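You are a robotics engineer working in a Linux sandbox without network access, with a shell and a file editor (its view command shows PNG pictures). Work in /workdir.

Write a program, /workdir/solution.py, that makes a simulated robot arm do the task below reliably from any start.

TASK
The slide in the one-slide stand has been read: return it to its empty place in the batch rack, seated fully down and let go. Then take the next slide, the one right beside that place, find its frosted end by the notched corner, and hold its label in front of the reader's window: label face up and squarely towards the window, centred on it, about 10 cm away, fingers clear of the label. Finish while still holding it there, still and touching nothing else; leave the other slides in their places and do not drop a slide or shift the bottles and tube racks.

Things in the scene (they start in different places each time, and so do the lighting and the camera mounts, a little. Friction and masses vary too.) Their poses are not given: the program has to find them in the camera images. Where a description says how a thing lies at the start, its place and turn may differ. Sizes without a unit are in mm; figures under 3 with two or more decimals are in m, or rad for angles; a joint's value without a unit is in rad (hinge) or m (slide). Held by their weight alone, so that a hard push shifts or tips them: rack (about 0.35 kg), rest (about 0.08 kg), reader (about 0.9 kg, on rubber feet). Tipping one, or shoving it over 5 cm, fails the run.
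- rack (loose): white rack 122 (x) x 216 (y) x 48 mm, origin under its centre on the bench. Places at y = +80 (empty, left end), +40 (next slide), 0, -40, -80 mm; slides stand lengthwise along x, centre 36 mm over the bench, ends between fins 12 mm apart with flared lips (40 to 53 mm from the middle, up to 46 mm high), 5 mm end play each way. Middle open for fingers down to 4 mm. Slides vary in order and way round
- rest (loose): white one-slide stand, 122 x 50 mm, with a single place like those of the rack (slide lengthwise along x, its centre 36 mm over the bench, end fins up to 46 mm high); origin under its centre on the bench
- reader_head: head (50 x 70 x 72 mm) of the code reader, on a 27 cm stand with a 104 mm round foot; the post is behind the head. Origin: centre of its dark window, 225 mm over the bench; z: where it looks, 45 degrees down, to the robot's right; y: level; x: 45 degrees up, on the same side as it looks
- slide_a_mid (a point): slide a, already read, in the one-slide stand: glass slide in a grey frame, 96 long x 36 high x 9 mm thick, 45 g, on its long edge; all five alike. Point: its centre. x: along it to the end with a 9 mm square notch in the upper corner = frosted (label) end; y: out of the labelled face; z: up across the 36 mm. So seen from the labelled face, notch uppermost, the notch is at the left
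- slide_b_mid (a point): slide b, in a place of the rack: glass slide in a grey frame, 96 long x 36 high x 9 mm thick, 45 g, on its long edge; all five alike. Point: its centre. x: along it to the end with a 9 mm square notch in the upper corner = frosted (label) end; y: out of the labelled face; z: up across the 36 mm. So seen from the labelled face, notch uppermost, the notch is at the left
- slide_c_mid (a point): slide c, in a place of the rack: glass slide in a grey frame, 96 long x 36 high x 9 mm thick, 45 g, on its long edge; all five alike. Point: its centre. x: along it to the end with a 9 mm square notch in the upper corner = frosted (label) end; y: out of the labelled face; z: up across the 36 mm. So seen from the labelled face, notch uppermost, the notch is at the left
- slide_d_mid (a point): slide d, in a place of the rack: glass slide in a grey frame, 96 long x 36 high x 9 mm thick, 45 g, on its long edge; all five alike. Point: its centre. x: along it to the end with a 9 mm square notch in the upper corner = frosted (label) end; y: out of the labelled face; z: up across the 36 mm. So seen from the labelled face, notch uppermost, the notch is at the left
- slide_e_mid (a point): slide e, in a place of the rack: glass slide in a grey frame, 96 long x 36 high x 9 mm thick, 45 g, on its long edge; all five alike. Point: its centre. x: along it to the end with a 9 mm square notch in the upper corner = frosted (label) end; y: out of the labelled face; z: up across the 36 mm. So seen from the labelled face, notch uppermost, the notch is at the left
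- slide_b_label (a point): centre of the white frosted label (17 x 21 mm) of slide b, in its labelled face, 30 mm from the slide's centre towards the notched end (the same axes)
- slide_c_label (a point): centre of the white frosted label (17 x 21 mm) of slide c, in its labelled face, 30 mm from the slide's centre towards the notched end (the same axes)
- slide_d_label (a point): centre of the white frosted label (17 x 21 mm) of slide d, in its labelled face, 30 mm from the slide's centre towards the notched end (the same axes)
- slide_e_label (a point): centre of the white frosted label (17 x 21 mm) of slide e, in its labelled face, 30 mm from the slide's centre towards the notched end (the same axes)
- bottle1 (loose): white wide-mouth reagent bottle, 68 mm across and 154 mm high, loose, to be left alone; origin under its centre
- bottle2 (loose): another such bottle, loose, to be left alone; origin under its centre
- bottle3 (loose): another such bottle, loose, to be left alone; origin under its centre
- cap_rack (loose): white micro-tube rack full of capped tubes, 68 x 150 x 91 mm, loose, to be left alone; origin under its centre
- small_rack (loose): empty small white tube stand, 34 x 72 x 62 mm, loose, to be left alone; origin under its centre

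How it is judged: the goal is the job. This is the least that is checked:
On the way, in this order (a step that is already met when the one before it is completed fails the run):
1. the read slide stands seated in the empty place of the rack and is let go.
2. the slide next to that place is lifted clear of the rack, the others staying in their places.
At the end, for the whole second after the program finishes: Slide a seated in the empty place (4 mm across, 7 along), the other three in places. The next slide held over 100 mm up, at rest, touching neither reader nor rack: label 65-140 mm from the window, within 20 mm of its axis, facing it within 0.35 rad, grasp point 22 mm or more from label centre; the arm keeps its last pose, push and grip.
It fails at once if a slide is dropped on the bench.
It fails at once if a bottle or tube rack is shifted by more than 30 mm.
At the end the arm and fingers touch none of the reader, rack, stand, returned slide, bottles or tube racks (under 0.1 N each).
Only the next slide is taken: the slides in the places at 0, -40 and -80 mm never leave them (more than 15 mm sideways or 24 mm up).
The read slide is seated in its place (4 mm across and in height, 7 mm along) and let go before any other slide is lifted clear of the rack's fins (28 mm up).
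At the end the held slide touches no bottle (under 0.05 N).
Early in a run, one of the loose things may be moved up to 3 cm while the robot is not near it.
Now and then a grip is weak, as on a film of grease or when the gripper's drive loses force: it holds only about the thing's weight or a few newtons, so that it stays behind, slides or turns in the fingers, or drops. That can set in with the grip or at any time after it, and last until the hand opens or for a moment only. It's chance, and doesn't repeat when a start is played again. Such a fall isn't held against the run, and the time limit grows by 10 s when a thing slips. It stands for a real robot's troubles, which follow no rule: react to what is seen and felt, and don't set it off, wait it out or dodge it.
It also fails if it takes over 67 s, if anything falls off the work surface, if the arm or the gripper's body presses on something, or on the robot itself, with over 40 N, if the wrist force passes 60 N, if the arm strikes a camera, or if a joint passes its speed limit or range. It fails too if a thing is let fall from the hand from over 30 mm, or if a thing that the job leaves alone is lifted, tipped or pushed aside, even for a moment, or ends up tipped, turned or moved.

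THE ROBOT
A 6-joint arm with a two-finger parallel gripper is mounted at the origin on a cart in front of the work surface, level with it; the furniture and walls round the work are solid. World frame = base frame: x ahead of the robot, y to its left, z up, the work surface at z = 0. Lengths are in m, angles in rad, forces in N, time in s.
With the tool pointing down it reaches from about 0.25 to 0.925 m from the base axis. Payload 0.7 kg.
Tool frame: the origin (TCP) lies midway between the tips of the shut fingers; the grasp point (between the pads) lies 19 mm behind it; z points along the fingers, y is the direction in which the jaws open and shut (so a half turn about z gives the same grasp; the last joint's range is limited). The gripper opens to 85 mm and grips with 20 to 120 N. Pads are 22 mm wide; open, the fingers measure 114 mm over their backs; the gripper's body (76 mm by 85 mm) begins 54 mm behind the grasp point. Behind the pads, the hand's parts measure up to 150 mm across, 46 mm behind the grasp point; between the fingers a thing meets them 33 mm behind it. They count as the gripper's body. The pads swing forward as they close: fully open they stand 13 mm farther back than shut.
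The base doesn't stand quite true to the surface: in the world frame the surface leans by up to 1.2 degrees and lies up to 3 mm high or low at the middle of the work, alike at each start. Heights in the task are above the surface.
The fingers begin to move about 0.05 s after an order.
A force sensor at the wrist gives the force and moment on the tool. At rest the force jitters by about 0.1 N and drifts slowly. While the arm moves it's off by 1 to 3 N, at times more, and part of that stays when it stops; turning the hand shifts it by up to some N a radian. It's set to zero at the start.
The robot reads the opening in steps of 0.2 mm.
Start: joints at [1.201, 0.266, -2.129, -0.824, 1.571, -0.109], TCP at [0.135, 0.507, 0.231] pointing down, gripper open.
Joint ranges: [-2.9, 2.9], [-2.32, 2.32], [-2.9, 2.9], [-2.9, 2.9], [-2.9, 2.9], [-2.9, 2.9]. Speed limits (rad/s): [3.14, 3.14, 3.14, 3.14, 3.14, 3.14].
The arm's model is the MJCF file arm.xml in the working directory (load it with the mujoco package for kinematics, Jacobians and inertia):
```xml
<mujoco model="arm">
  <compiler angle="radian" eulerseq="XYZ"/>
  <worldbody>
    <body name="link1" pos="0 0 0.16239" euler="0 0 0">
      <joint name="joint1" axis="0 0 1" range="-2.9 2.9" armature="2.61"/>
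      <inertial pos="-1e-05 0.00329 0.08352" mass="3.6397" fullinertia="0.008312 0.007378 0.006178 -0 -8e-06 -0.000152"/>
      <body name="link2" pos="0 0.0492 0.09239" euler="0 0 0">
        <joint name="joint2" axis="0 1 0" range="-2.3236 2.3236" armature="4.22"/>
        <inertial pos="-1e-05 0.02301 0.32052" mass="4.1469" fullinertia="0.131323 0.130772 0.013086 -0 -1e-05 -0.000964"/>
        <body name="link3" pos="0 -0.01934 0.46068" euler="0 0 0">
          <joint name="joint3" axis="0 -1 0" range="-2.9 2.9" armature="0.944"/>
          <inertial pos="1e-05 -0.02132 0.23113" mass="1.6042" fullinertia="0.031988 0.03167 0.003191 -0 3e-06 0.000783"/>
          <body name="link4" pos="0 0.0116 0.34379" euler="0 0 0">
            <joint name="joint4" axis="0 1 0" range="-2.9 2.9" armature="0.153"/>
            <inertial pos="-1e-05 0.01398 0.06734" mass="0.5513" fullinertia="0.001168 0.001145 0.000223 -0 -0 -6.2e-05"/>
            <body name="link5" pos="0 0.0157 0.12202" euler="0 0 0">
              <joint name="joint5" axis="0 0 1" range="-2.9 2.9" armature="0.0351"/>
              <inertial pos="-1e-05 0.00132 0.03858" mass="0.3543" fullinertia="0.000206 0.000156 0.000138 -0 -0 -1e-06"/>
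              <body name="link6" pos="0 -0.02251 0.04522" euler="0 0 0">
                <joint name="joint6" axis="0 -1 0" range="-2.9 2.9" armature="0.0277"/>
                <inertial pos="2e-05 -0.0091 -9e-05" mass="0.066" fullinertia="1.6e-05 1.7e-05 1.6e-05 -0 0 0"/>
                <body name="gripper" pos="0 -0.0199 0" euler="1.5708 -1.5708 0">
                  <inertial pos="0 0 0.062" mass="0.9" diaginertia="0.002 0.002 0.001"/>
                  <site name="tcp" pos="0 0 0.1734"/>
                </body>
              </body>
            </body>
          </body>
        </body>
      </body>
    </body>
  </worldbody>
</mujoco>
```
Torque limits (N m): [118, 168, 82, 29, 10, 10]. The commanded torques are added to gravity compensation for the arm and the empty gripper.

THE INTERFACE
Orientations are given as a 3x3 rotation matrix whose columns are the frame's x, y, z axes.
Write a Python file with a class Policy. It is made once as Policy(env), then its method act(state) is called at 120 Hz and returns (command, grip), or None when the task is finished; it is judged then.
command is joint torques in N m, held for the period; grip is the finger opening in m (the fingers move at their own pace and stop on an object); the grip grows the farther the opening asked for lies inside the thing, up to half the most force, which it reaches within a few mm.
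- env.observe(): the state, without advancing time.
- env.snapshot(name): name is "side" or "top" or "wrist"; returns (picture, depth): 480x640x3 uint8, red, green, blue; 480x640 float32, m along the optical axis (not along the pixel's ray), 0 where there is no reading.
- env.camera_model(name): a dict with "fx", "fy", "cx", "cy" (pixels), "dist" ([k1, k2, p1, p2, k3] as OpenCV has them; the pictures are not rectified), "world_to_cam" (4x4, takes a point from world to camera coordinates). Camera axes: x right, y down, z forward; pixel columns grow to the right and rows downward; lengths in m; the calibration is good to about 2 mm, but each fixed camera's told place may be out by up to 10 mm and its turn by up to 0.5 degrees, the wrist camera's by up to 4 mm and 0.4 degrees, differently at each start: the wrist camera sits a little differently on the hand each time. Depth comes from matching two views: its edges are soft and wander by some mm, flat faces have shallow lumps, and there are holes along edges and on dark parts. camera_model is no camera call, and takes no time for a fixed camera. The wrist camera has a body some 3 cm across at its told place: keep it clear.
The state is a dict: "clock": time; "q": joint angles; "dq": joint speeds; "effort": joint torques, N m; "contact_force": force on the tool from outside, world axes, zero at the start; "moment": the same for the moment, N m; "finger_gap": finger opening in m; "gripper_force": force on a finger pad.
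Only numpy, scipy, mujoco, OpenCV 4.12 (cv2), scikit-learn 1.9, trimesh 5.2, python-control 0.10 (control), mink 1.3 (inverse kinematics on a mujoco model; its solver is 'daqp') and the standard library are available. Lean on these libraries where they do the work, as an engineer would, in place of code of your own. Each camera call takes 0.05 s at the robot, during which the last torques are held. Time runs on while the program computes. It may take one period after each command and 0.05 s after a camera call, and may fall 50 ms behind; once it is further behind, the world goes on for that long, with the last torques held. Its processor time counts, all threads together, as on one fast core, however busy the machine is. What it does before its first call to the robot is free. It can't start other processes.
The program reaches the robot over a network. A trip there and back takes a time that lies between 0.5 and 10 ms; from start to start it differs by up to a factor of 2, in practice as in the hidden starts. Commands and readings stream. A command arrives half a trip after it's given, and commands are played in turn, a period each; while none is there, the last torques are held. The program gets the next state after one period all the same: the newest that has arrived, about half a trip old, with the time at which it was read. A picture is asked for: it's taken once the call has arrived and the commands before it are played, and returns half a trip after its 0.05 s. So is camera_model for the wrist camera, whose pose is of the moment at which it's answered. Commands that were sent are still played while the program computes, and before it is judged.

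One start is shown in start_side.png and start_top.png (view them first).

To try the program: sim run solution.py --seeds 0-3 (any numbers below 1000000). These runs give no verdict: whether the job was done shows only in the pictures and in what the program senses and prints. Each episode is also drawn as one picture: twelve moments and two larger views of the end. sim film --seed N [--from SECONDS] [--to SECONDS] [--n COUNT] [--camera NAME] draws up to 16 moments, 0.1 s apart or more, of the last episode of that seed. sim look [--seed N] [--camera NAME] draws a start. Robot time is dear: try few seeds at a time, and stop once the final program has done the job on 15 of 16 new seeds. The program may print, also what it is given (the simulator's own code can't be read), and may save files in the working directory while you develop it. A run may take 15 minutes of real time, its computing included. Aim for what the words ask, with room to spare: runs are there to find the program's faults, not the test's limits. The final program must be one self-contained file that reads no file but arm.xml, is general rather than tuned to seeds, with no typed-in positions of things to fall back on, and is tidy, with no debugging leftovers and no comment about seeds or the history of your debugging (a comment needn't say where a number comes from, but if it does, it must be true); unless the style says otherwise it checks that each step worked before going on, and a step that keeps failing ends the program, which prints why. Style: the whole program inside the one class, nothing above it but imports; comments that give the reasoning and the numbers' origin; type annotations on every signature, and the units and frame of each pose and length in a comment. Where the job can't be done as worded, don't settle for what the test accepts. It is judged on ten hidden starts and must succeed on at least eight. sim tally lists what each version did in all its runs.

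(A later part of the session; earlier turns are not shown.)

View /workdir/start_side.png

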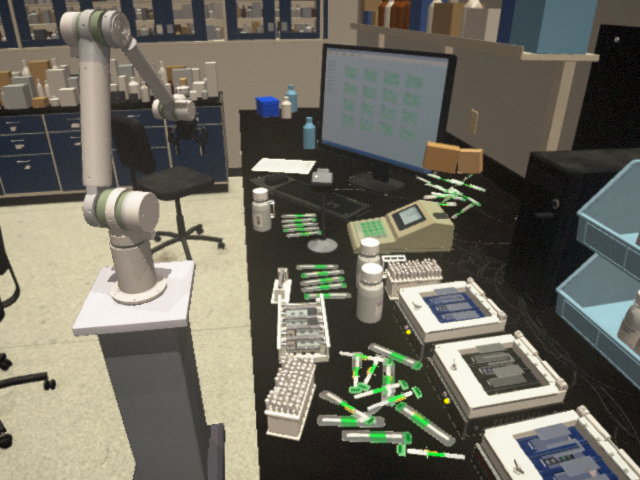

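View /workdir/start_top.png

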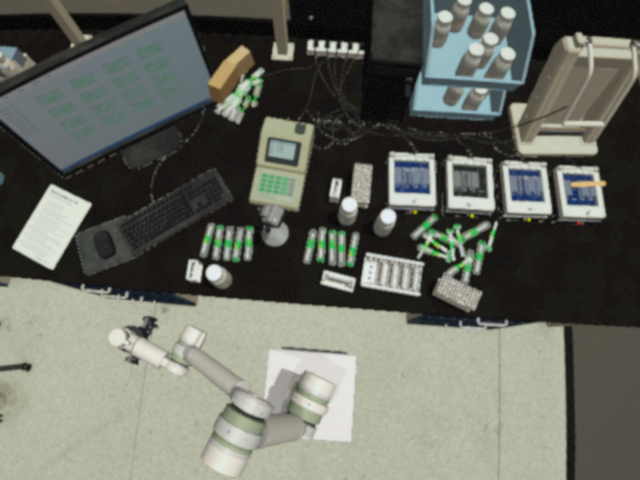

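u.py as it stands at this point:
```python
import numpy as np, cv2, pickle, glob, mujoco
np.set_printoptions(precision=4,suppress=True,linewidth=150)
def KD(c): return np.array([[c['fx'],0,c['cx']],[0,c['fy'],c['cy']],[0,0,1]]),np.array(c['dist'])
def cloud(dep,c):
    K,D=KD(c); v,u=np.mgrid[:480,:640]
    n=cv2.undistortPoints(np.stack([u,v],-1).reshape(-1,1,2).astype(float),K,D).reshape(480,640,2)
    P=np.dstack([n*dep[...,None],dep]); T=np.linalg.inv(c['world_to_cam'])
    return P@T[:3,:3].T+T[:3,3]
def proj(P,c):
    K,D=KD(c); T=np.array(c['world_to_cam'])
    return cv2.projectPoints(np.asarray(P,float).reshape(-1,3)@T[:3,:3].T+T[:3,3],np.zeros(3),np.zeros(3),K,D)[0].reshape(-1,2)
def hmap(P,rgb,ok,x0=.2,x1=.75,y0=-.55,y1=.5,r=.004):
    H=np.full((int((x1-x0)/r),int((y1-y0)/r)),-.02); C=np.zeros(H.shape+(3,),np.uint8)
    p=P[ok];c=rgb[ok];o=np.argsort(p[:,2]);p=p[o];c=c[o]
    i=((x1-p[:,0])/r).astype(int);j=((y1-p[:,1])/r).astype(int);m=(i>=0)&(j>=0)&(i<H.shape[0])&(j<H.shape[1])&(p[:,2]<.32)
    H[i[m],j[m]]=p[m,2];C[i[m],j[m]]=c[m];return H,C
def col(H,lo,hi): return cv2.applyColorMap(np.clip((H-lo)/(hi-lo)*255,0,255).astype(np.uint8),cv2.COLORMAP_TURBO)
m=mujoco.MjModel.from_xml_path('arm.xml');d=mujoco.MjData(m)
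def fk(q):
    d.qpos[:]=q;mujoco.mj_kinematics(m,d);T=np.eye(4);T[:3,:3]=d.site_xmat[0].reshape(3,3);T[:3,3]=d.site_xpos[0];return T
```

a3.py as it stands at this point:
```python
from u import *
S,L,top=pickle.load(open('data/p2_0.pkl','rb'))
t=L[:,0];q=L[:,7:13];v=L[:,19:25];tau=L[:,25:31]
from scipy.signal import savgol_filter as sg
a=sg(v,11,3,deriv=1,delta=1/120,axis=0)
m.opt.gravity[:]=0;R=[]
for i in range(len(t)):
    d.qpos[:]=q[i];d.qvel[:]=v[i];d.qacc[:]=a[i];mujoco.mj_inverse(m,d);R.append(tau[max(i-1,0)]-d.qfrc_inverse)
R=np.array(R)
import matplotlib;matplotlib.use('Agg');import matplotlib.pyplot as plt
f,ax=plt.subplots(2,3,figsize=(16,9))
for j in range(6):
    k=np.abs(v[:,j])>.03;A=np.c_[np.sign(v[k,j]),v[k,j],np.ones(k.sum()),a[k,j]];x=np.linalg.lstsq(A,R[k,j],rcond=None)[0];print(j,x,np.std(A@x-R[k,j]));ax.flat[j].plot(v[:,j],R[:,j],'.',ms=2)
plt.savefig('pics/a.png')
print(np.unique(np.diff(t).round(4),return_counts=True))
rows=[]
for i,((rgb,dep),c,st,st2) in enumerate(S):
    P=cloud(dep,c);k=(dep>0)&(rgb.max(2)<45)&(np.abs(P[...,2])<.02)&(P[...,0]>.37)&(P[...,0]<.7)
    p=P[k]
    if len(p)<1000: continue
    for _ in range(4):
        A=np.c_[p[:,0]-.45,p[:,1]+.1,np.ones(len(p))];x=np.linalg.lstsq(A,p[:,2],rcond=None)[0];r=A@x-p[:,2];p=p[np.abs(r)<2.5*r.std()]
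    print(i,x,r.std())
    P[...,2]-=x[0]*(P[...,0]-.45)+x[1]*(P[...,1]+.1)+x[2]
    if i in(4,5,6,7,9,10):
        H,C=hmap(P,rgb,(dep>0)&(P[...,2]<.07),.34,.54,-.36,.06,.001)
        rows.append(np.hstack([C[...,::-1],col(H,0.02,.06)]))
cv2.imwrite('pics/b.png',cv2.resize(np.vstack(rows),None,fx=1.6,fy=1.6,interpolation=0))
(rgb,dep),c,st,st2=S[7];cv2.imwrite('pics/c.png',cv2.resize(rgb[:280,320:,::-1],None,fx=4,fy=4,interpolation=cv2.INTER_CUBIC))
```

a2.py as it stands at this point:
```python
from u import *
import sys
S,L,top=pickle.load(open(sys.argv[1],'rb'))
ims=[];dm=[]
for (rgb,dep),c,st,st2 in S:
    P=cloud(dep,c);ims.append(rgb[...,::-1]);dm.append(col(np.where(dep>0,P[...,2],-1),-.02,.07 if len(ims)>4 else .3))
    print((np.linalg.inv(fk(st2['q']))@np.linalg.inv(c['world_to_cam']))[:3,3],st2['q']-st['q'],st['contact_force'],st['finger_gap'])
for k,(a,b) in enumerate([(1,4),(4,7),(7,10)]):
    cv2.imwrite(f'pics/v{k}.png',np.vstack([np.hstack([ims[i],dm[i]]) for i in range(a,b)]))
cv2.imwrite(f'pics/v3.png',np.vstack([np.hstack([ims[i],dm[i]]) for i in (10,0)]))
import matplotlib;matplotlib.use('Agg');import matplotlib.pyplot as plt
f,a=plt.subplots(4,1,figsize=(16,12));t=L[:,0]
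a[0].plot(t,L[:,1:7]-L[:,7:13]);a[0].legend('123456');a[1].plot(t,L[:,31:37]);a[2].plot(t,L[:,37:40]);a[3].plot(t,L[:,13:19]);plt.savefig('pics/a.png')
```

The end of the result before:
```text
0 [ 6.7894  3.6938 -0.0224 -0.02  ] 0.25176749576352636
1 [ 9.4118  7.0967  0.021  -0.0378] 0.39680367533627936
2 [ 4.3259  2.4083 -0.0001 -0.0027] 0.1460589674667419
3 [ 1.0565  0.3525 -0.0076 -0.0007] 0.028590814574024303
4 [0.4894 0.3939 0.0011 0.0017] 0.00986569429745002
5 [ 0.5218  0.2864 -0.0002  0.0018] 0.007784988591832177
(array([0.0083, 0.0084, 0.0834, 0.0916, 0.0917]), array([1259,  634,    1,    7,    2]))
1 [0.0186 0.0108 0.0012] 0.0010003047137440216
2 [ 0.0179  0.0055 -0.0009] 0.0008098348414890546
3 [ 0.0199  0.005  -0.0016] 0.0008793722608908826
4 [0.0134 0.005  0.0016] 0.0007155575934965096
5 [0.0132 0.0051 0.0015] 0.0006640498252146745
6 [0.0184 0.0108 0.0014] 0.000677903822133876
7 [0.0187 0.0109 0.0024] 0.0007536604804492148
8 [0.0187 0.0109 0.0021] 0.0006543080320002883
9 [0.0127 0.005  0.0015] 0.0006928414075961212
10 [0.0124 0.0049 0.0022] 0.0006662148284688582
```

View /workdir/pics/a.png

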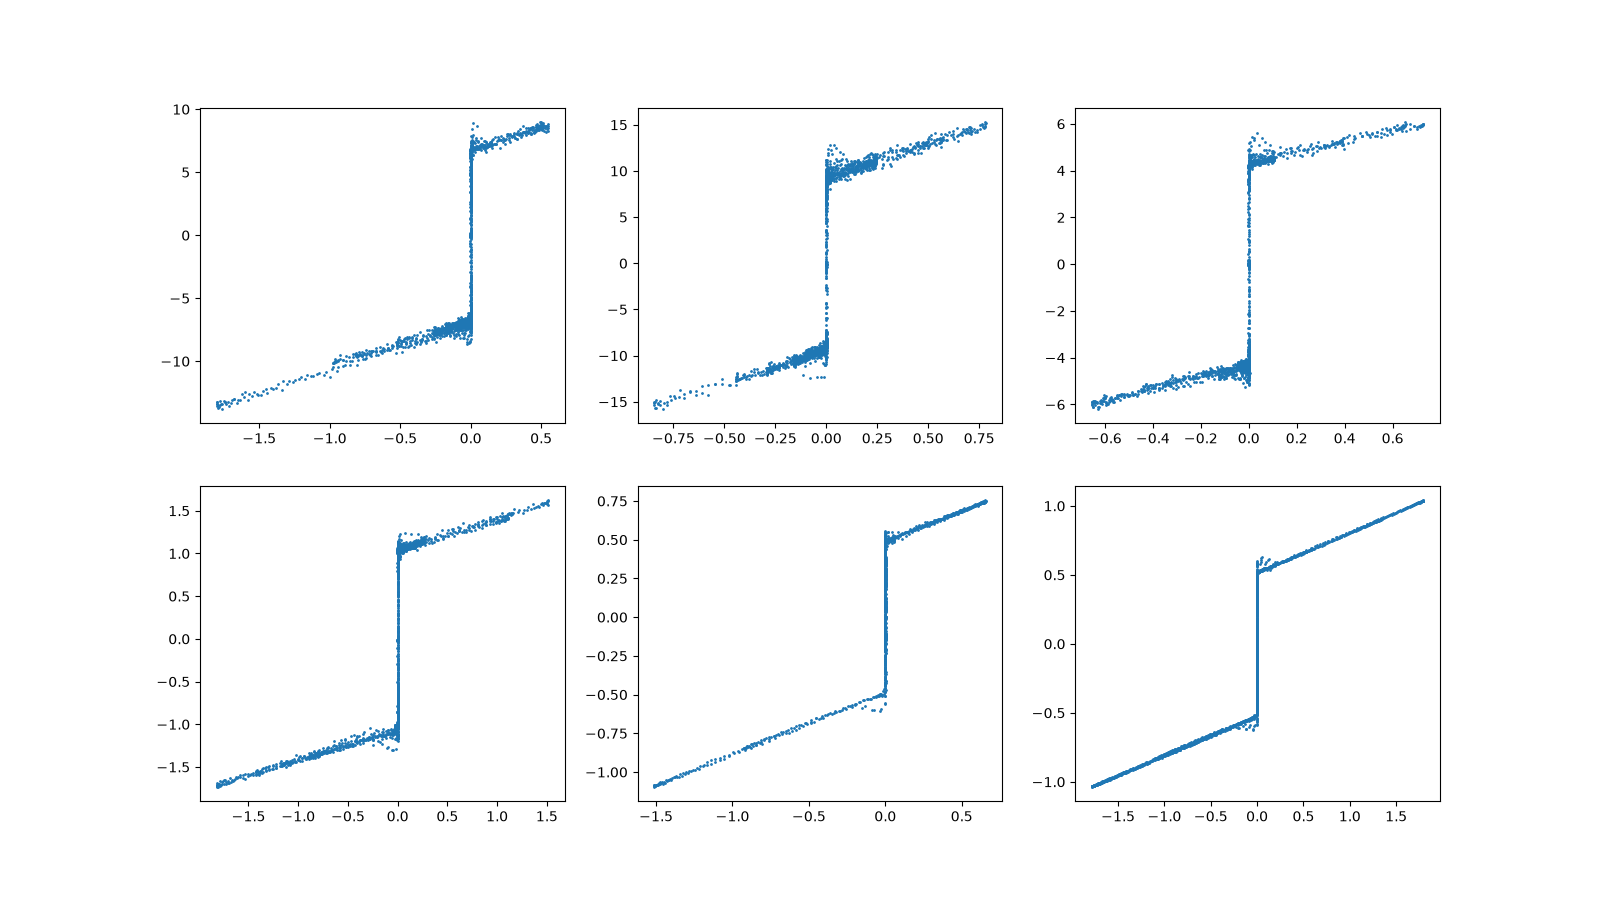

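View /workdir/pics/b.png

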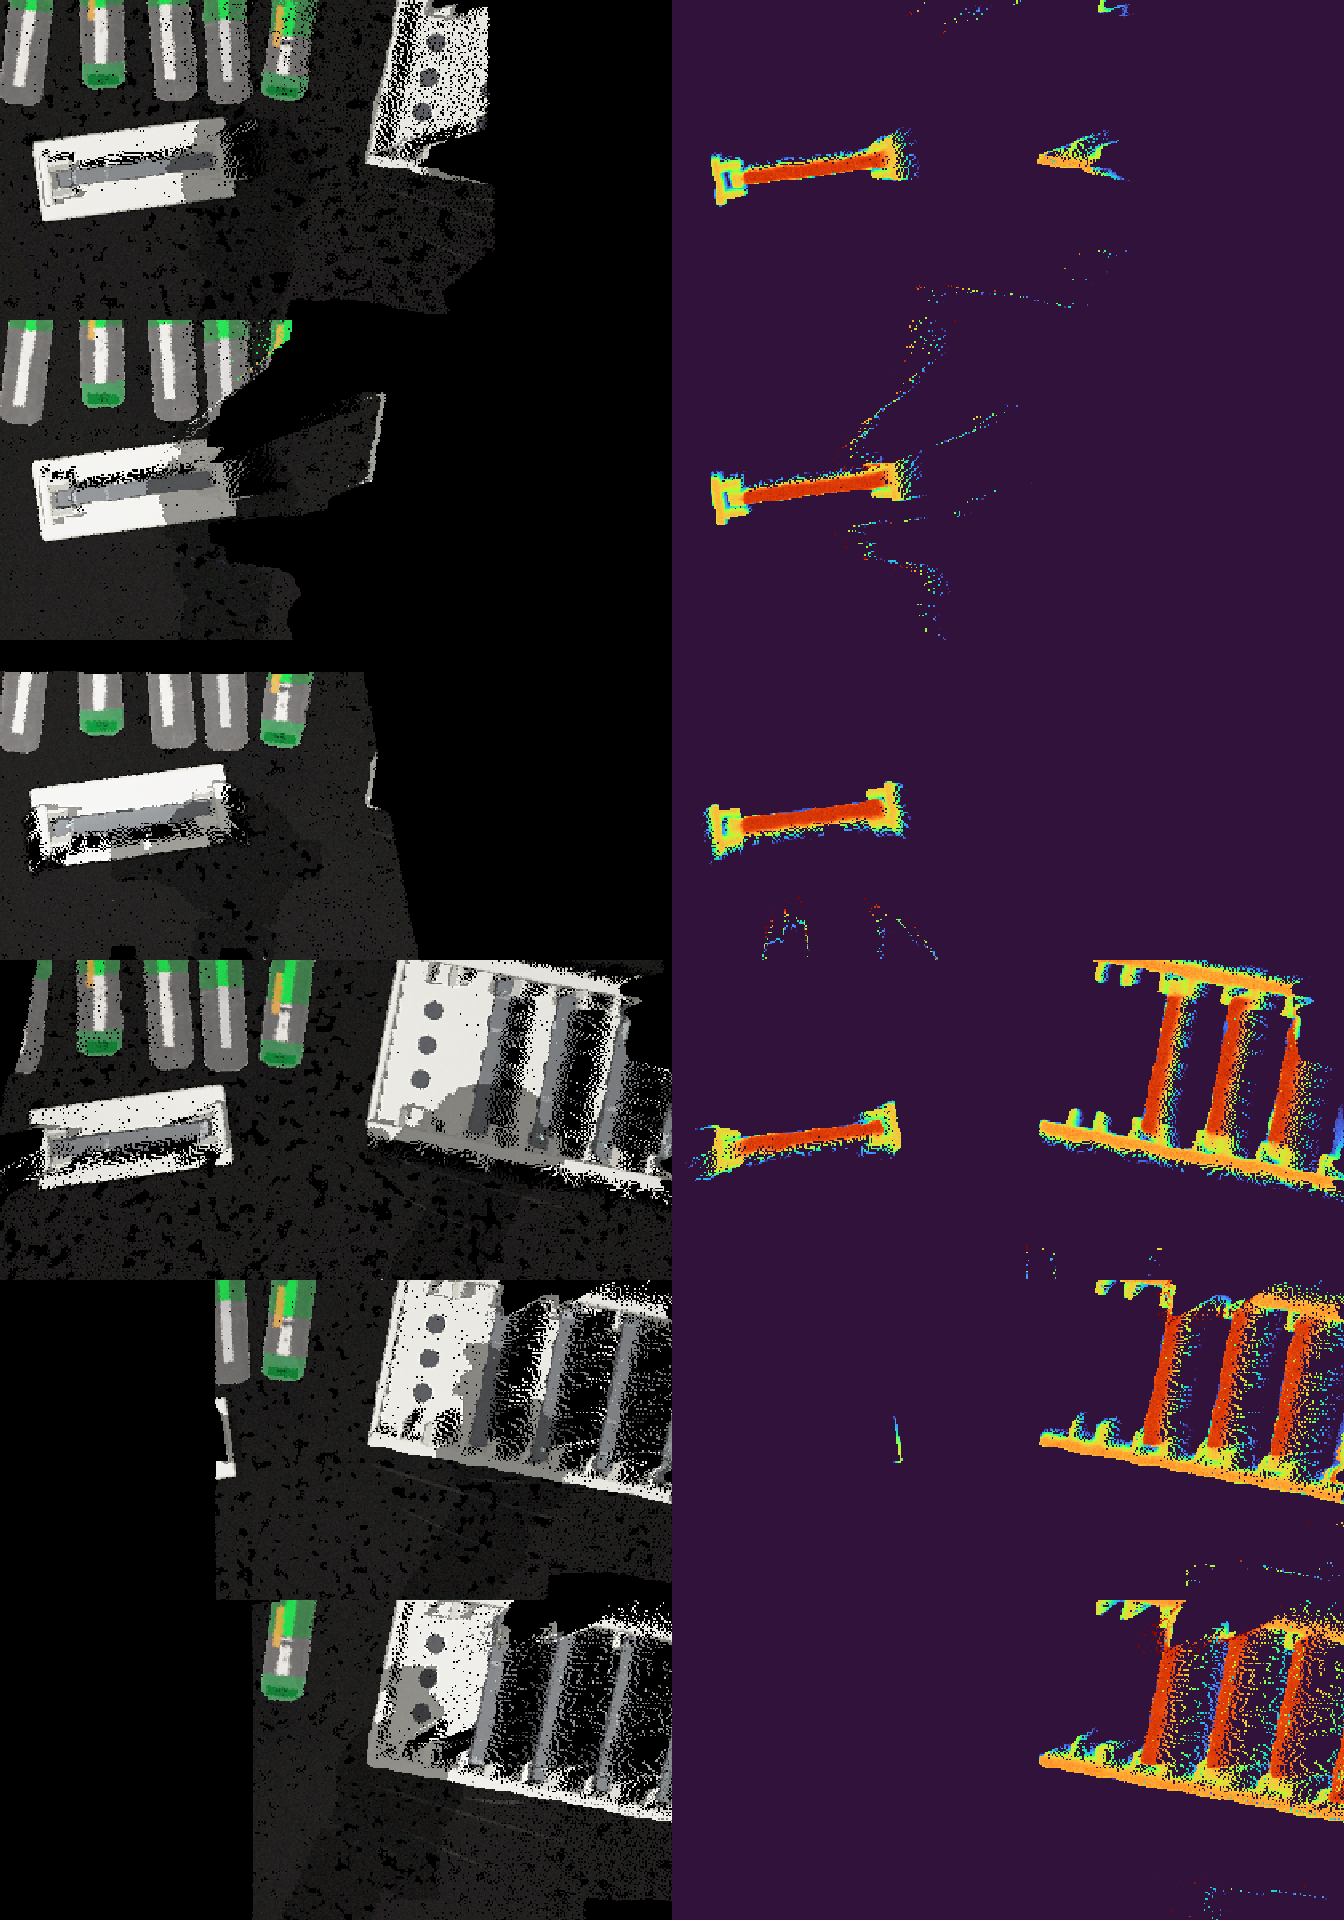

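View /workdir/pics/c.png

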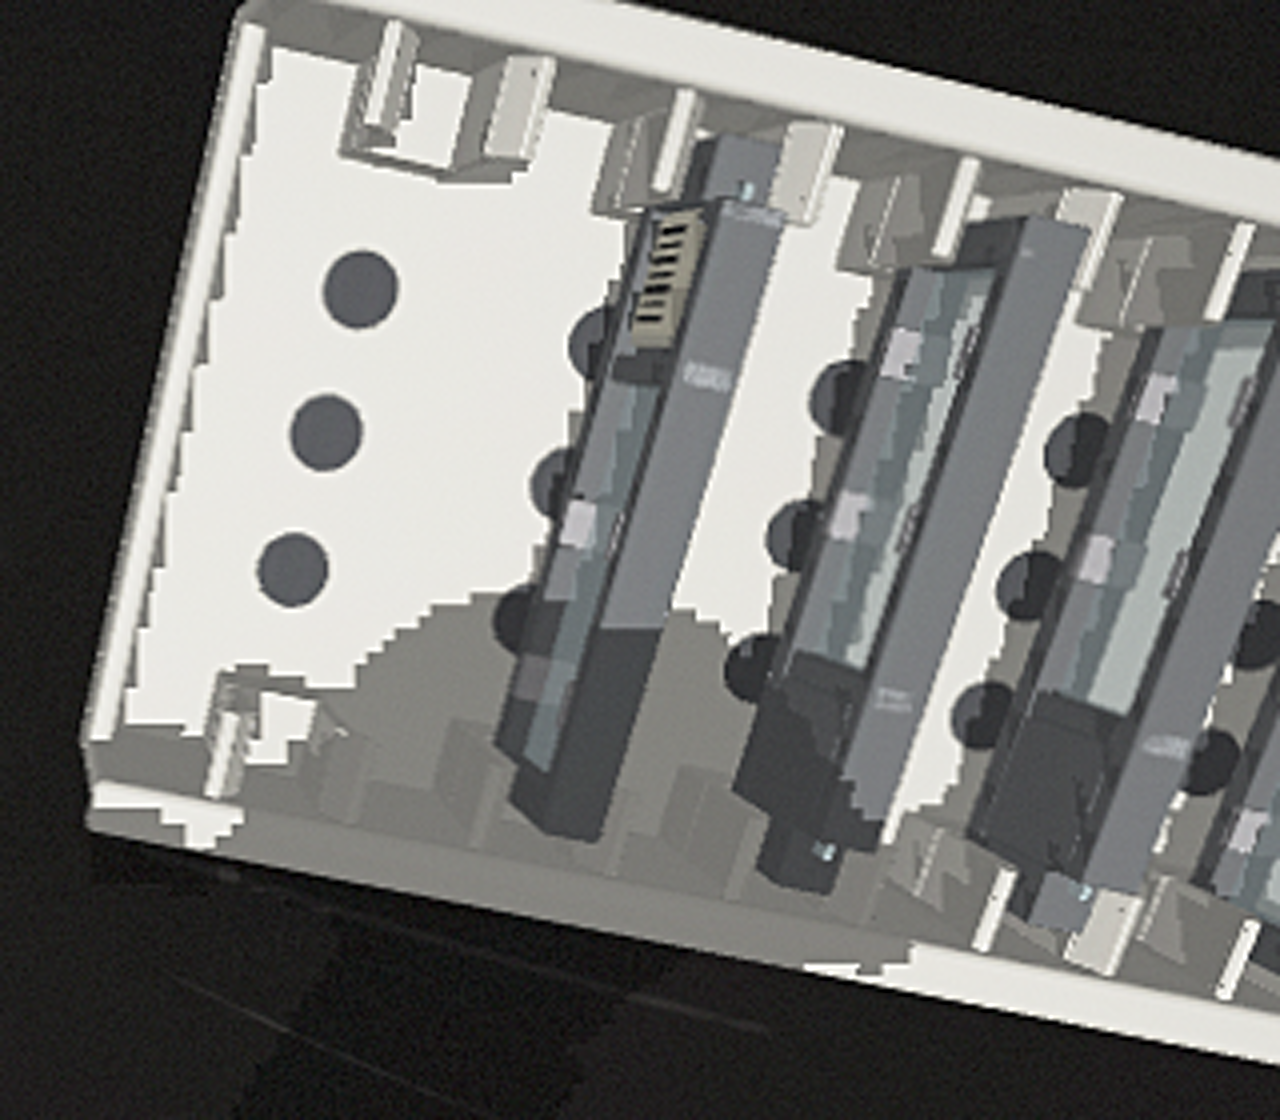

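```bash
cd /workdir; cat > a4.py <<'E'
from u import *
import matplotlib;matplotlib.use('Agg');import matplotlib.pyplot as plt
S,L,top=pickle.load(open('data/p2_0.pkl','rb'))
f,ax=plt.subplots(2,3,figsize=(20,13))
for a,i in zip(ax[0,:2],(7,8)):
    (rgb,dep),c,st,st2=S[i];P=cloud(dep,c)[dep>0];T=np.linalg.inv(fk(st2['q']));p=(P@T[:3,:3].T+T[:3,3])*1e3
    p=p[p[:,2]<10];a.scatter(p[:,1],p[:,2],c=p[:,0],s=1,cmap='turbo',vmin=-20,vmax=25);a.set_aspect('equal');a.grid()
def lev(i):
    (rgb,dep),c,st,st2=S[i];P=cloud(dep,c);P[...,2]-=.0187*(P[...,0]-.45)+.0109*(P[...,1]+.1)+.0024;return P[dep>0]*1e3,rgb[dep>0]
p,cc=lev(7);yaw=-.19;R=np.array([[np.cos(yaw),np.sin(yaw)],[-np.sin(yaw),np.cos(yaw)]]);xy=(p[:,:2]-[455,-207])@R.T
k=(np.abs(xy[:,0])<75)&(xy[:,1]<40)&(xy[:,1]>-100)&(p[:,2]<60)
ax[0,2].scatter(-xy[k,1],xy[k,0],c=p[k,2],s=2,cmap='turbo');ax[0,2].set_aspect('equal');ax[0,2].grid()
k2=k&(np.abs(xy[:,0])<20);ax[1,0].plot(-xy[k2,1],p[k2,2],'.',ms=1);ax[1,0].grid()
ax[1,1].scatter(-xy[k,1],xy[k,0],c=cc[k]/255,s=2);ax[1,1].set_aspect('equal');ax[1,1].grid()
for i,cl in((1,'b'),(2,'r'),(3,'g')):
    p,cc=lev(i);k=(np.abs(p[:,0]-500)<70)&(np.abs(p[:,1]-170)<90)&(p[:,2]>170);yaw=-.24;R=np.array([[np.cos(yaw),np.sin(yaw)],[-np.sin(yaw),np.cos(yaw)]]);xy=(p[k,:2]-[500,150])@R.T
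    ax[1,2].plot(xy[:,1],p[k,2],cl+'.',ms=1)
ax[1,2].set_aspect('equal');ax[1,2].grid()
plt.tight_layout();plt.savefig('pics/a.png',dpi=90)
from scipy.spatial.transform import Rotation as Rot
def ik(T,q):
    q=np.array(q,float);J=np.zeros((6,6))
    for _ in range(200):
        T0=fk(q);mujoco.mj_comPos(m,d);e=np.r_[T[:3,3]-T0[:3,3],Rot.from_matrix(T[:3,:3]@T0[:3,:3].T).as_rotvec()]
        if np.abs(e).max()<1e-6:break
        mujoco.mj_jacSite(m,d,J[:3],J[3:],0);dq=np.linalg.solve(J.T@J+1e-6*np.eye(6),J.T@e);q+=dq*min(1,.3/np.abs(dq).max())
    return q
def H(R=np.eye(3),p=(0,0,0)):T=np.eye(4);T[:3,:3]=R;T[:3,3]=p;return T
rot=lambda a,x:Rot.from_euler(a,x).as_matrix()
G=H(np.diag([1.,-1,-1])@rot('y',.303))@H(p=(0,0,.019))
for yaw in(-.4,0,.4):
  for flip in (0,np.pi):
    for psi in (-.9,-.6,-.3,0,.3):
        W=H(rot('z',yaw),(.5,.13,.225))@H(rot('x',np.pi/4))@H(p=(0,-.1,0))@H(rot('y',psi))@H(p=(-.03,0,0))@H(rot('z',flip))@G
        q=ik(W,[0,.3,-2.3,-1,2.2,flip]);q[5]=(q[5]+np.pi)%(2*np.pi)-np.pi;fk(q);print(yaw,round(flip),psi,q.round(2),d.xpos[4].round(2),d.xpos[6].round(2))
for x,y,yaw in((.43,-.2,.3),(.43,-.2,-.3),(.40,-.02,1.8),(.4,-.02,1.3)):
    q=ik(H(rot('z',yaw),(x,y,.036))@G,[0,.3,-2.3,-1,1.6,-yaw]);print(q.round(2),d.xpos[4].round(2),d.xpos[6].round(2))
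E
python a4.py
```

View /workdir/pics/a.png

```text
-0.4 0 -0.9 [ 0.2   1.48 -2.33 -3.54  1.25  0.91] [0.23 0.09 0.03] [0.29 0.11 0.18]
-0.4 0 -0.6 [ 0.03  1.44 -2.51 -3.5   1.64  0.87] [0.21 0.05 0.08] [0.3  0.07 0.22]
-0.4 0 -0.3 [-0.13  1.34 -2.65 -3.3   1.99  0.73] [0.19 0.02 0.13] [0.32 0.03 0.25]
-0.4 0 0 [-0.24  1.09 -2.73 -2.79  2.24  0.48] [ 0.2 -0.   0.2] [ 0.35 -0.01  0.27]
-0.4 0 0.3 [-0.29  0.65 -2.66 -1.85  2.35  0.15] [ 0.23 -0.02  0.28] [ 0.4  -0.04  0.28]
-0.4 3 -0.9 [-0.1   1.32 -2.6  -3.23  1.98 -2.4 ] [0.21 0.02 0.12] [0.33 0.03 0.24]
-0.4 3 -0.6 [-0.21  1.11 -2.69 -2.78  2.22 -2.63] [ 0.21 -0.    0.19] [ 0.36 -0.    0.26]
-0.4 3 -0.3 [-0.26  0.72 -2.64 -1.93  2.35 -2.95] [ 0.23 -0.02  0.27] [ 0.4  -0.03  0.27]
-0.4 3 0 [-0.28  0.45 -2.43 -1.    2.35  3.01] [ 0.29 -0.04  0.34] [ 0.45 -0.05  0.27]
-0.4 3 0.3 [-0.27  0.43 -2.15 -0.31  2.28  2.75] [ 0.37 -0.06  0.38] [ 0.5  -0.06  0.26]
0 0 -0.9 [-0.11  1.48 -2.33 -3.53  1.93  0.72] [0.25 0.02 0.03] [0.32 0.03 0.18]
0 0 -0.6 [-0.23  1.37 -2.49 -3.28  2.22  0.53] [ 0.23 -0.01  0.09] [ 0.34 -0.01  0.22]
0 0 -0.3 [-0.29  1.13 -2.63 -2.76  2.38  0.21] [ 0.22 -0.02  0.17] [ 0.37 -0.04  0.25]
0 0 0 [-0.31  0.69 -2.58 -1.82  2.4  -0.14] [ 0.25 -0.04  0.27] [ 0.42 -0.06  0.27]
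0 0 0.3 [-0.3   0.45 -2.35 -0.94  2.31 -0.41] [ 0.31 -0.05  0.35] [ 0.47 -0.07  0.28]
0 3 -0.9 [-0.26  1.14 -2.58 -2.75  2.36 -2.89] [ 0.23 -0.02  0.16] [ 0.38 -0.03  0.24]
0 3 -0.6 [-0.28  0.75 -2.57 -1.89  2.39  3.04] [ 0.25 -0.03  0.25] [ 0.42 -0.05  0.26]
0 3 -0.3 [-0.27  0.49 -2.37 -1.02  2.32  2.76] [ 0.31 -0.04  0.33] [ 0.47 -0.06  0.27]
0 3 0 [-0.25  0.46 -2.1  -0.4   2.19  2.57] [ 0.39 -0.06  0.38] [ 0.52 -0.06  0.27]
0 3 0.3 [-0.2   0.54 -1.84  0.05  2.04  2.46] [ 0.47 -0.05  0.4 ] [ 0.57 -0.05  0.26]
0.4 0 -0.9 [-0.29  1.4  -2.26 -3.23  2.48  0.48] [ 0.28 -0.04  0.04] [ 0.37 -0.03  0.18]
0.4 0 -0.6 [-0.33  1.17 -2.49 -2.68  2.59  0.  ] [ 0.25 -0.04  0.14] [ 0.4  -0.06  0.22]
0.4 0 -0.3 [-0.33  0.74 -2.49 -1.73  2.52 -0.44] [ 0.28 -0.05  0.25] [ 0.45 -0.07  0.25]
0.4 0 0 [-0.3   0.51 -2.28 -0.92  2.36 -0.69] [ 0.34 -0.06  0.34] [ 0.5  -0.08  0.27]
0.4 0 0.3 [-0.25  0.48 -2.03 -0.4   2.17 -0.82] [ 0.41 -0.06  0.39] [ 0.55 -0.07  0.28]
0.4 3 -0.9 [-0.3   0.8  -2.48 -1.8   2.51  2.75] [ 0.28 -0.04  0.24] [ 0.45 -0.06  0.24]
0.4 3 -0.6 [-0.27  0.54 -2.3  -0.99  2.36  2.48] [ 0.34 -0.05  0.32] [ 0.5  -0.06  0.26]
0.4 3 -0.3 [-0.23  0.5  -2.06 -0.45  2.18  2.34] [ 0.41 -0.05  0.37] [ 0.55 -0.05  0.27]
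0.4 3 0 [-0.17  0.55 -1.82 -0.06  1.99  2.28] [ 0.48 -0.04  0.4 ] [ 0.59 -0.03  0.27]
0.4 3 0.3 [-0.11  0.65 -1.59  0.26  1.8   2.26] [ 0.55 -0.02  0.41] [ 0.63 -0.01  0.26]
[-0.66  0.96 -2.52 -2.08  1.82 -0.94] [ 0.23 -0.13  0.19] [ 0.38 -0.22  0.2 ]
[-0.59  1.04 -2.54 -2.3   1.66 -0.28] [ 0.23 -0.11  0.18] [ 0.38 -0.18  0.2 ]
[-0.32  0.76 -2.57 -1.6   1.83 -2.14] [ 0.25 -0.04  0.25] [ 0.41 -0.07  0.2 ]
[-0.34  0.9  -2.66 -1.97  1.87 -1.65] [ 0.22 -0.04  0.23] [ 0.39 -0.07  0.2 ]
```

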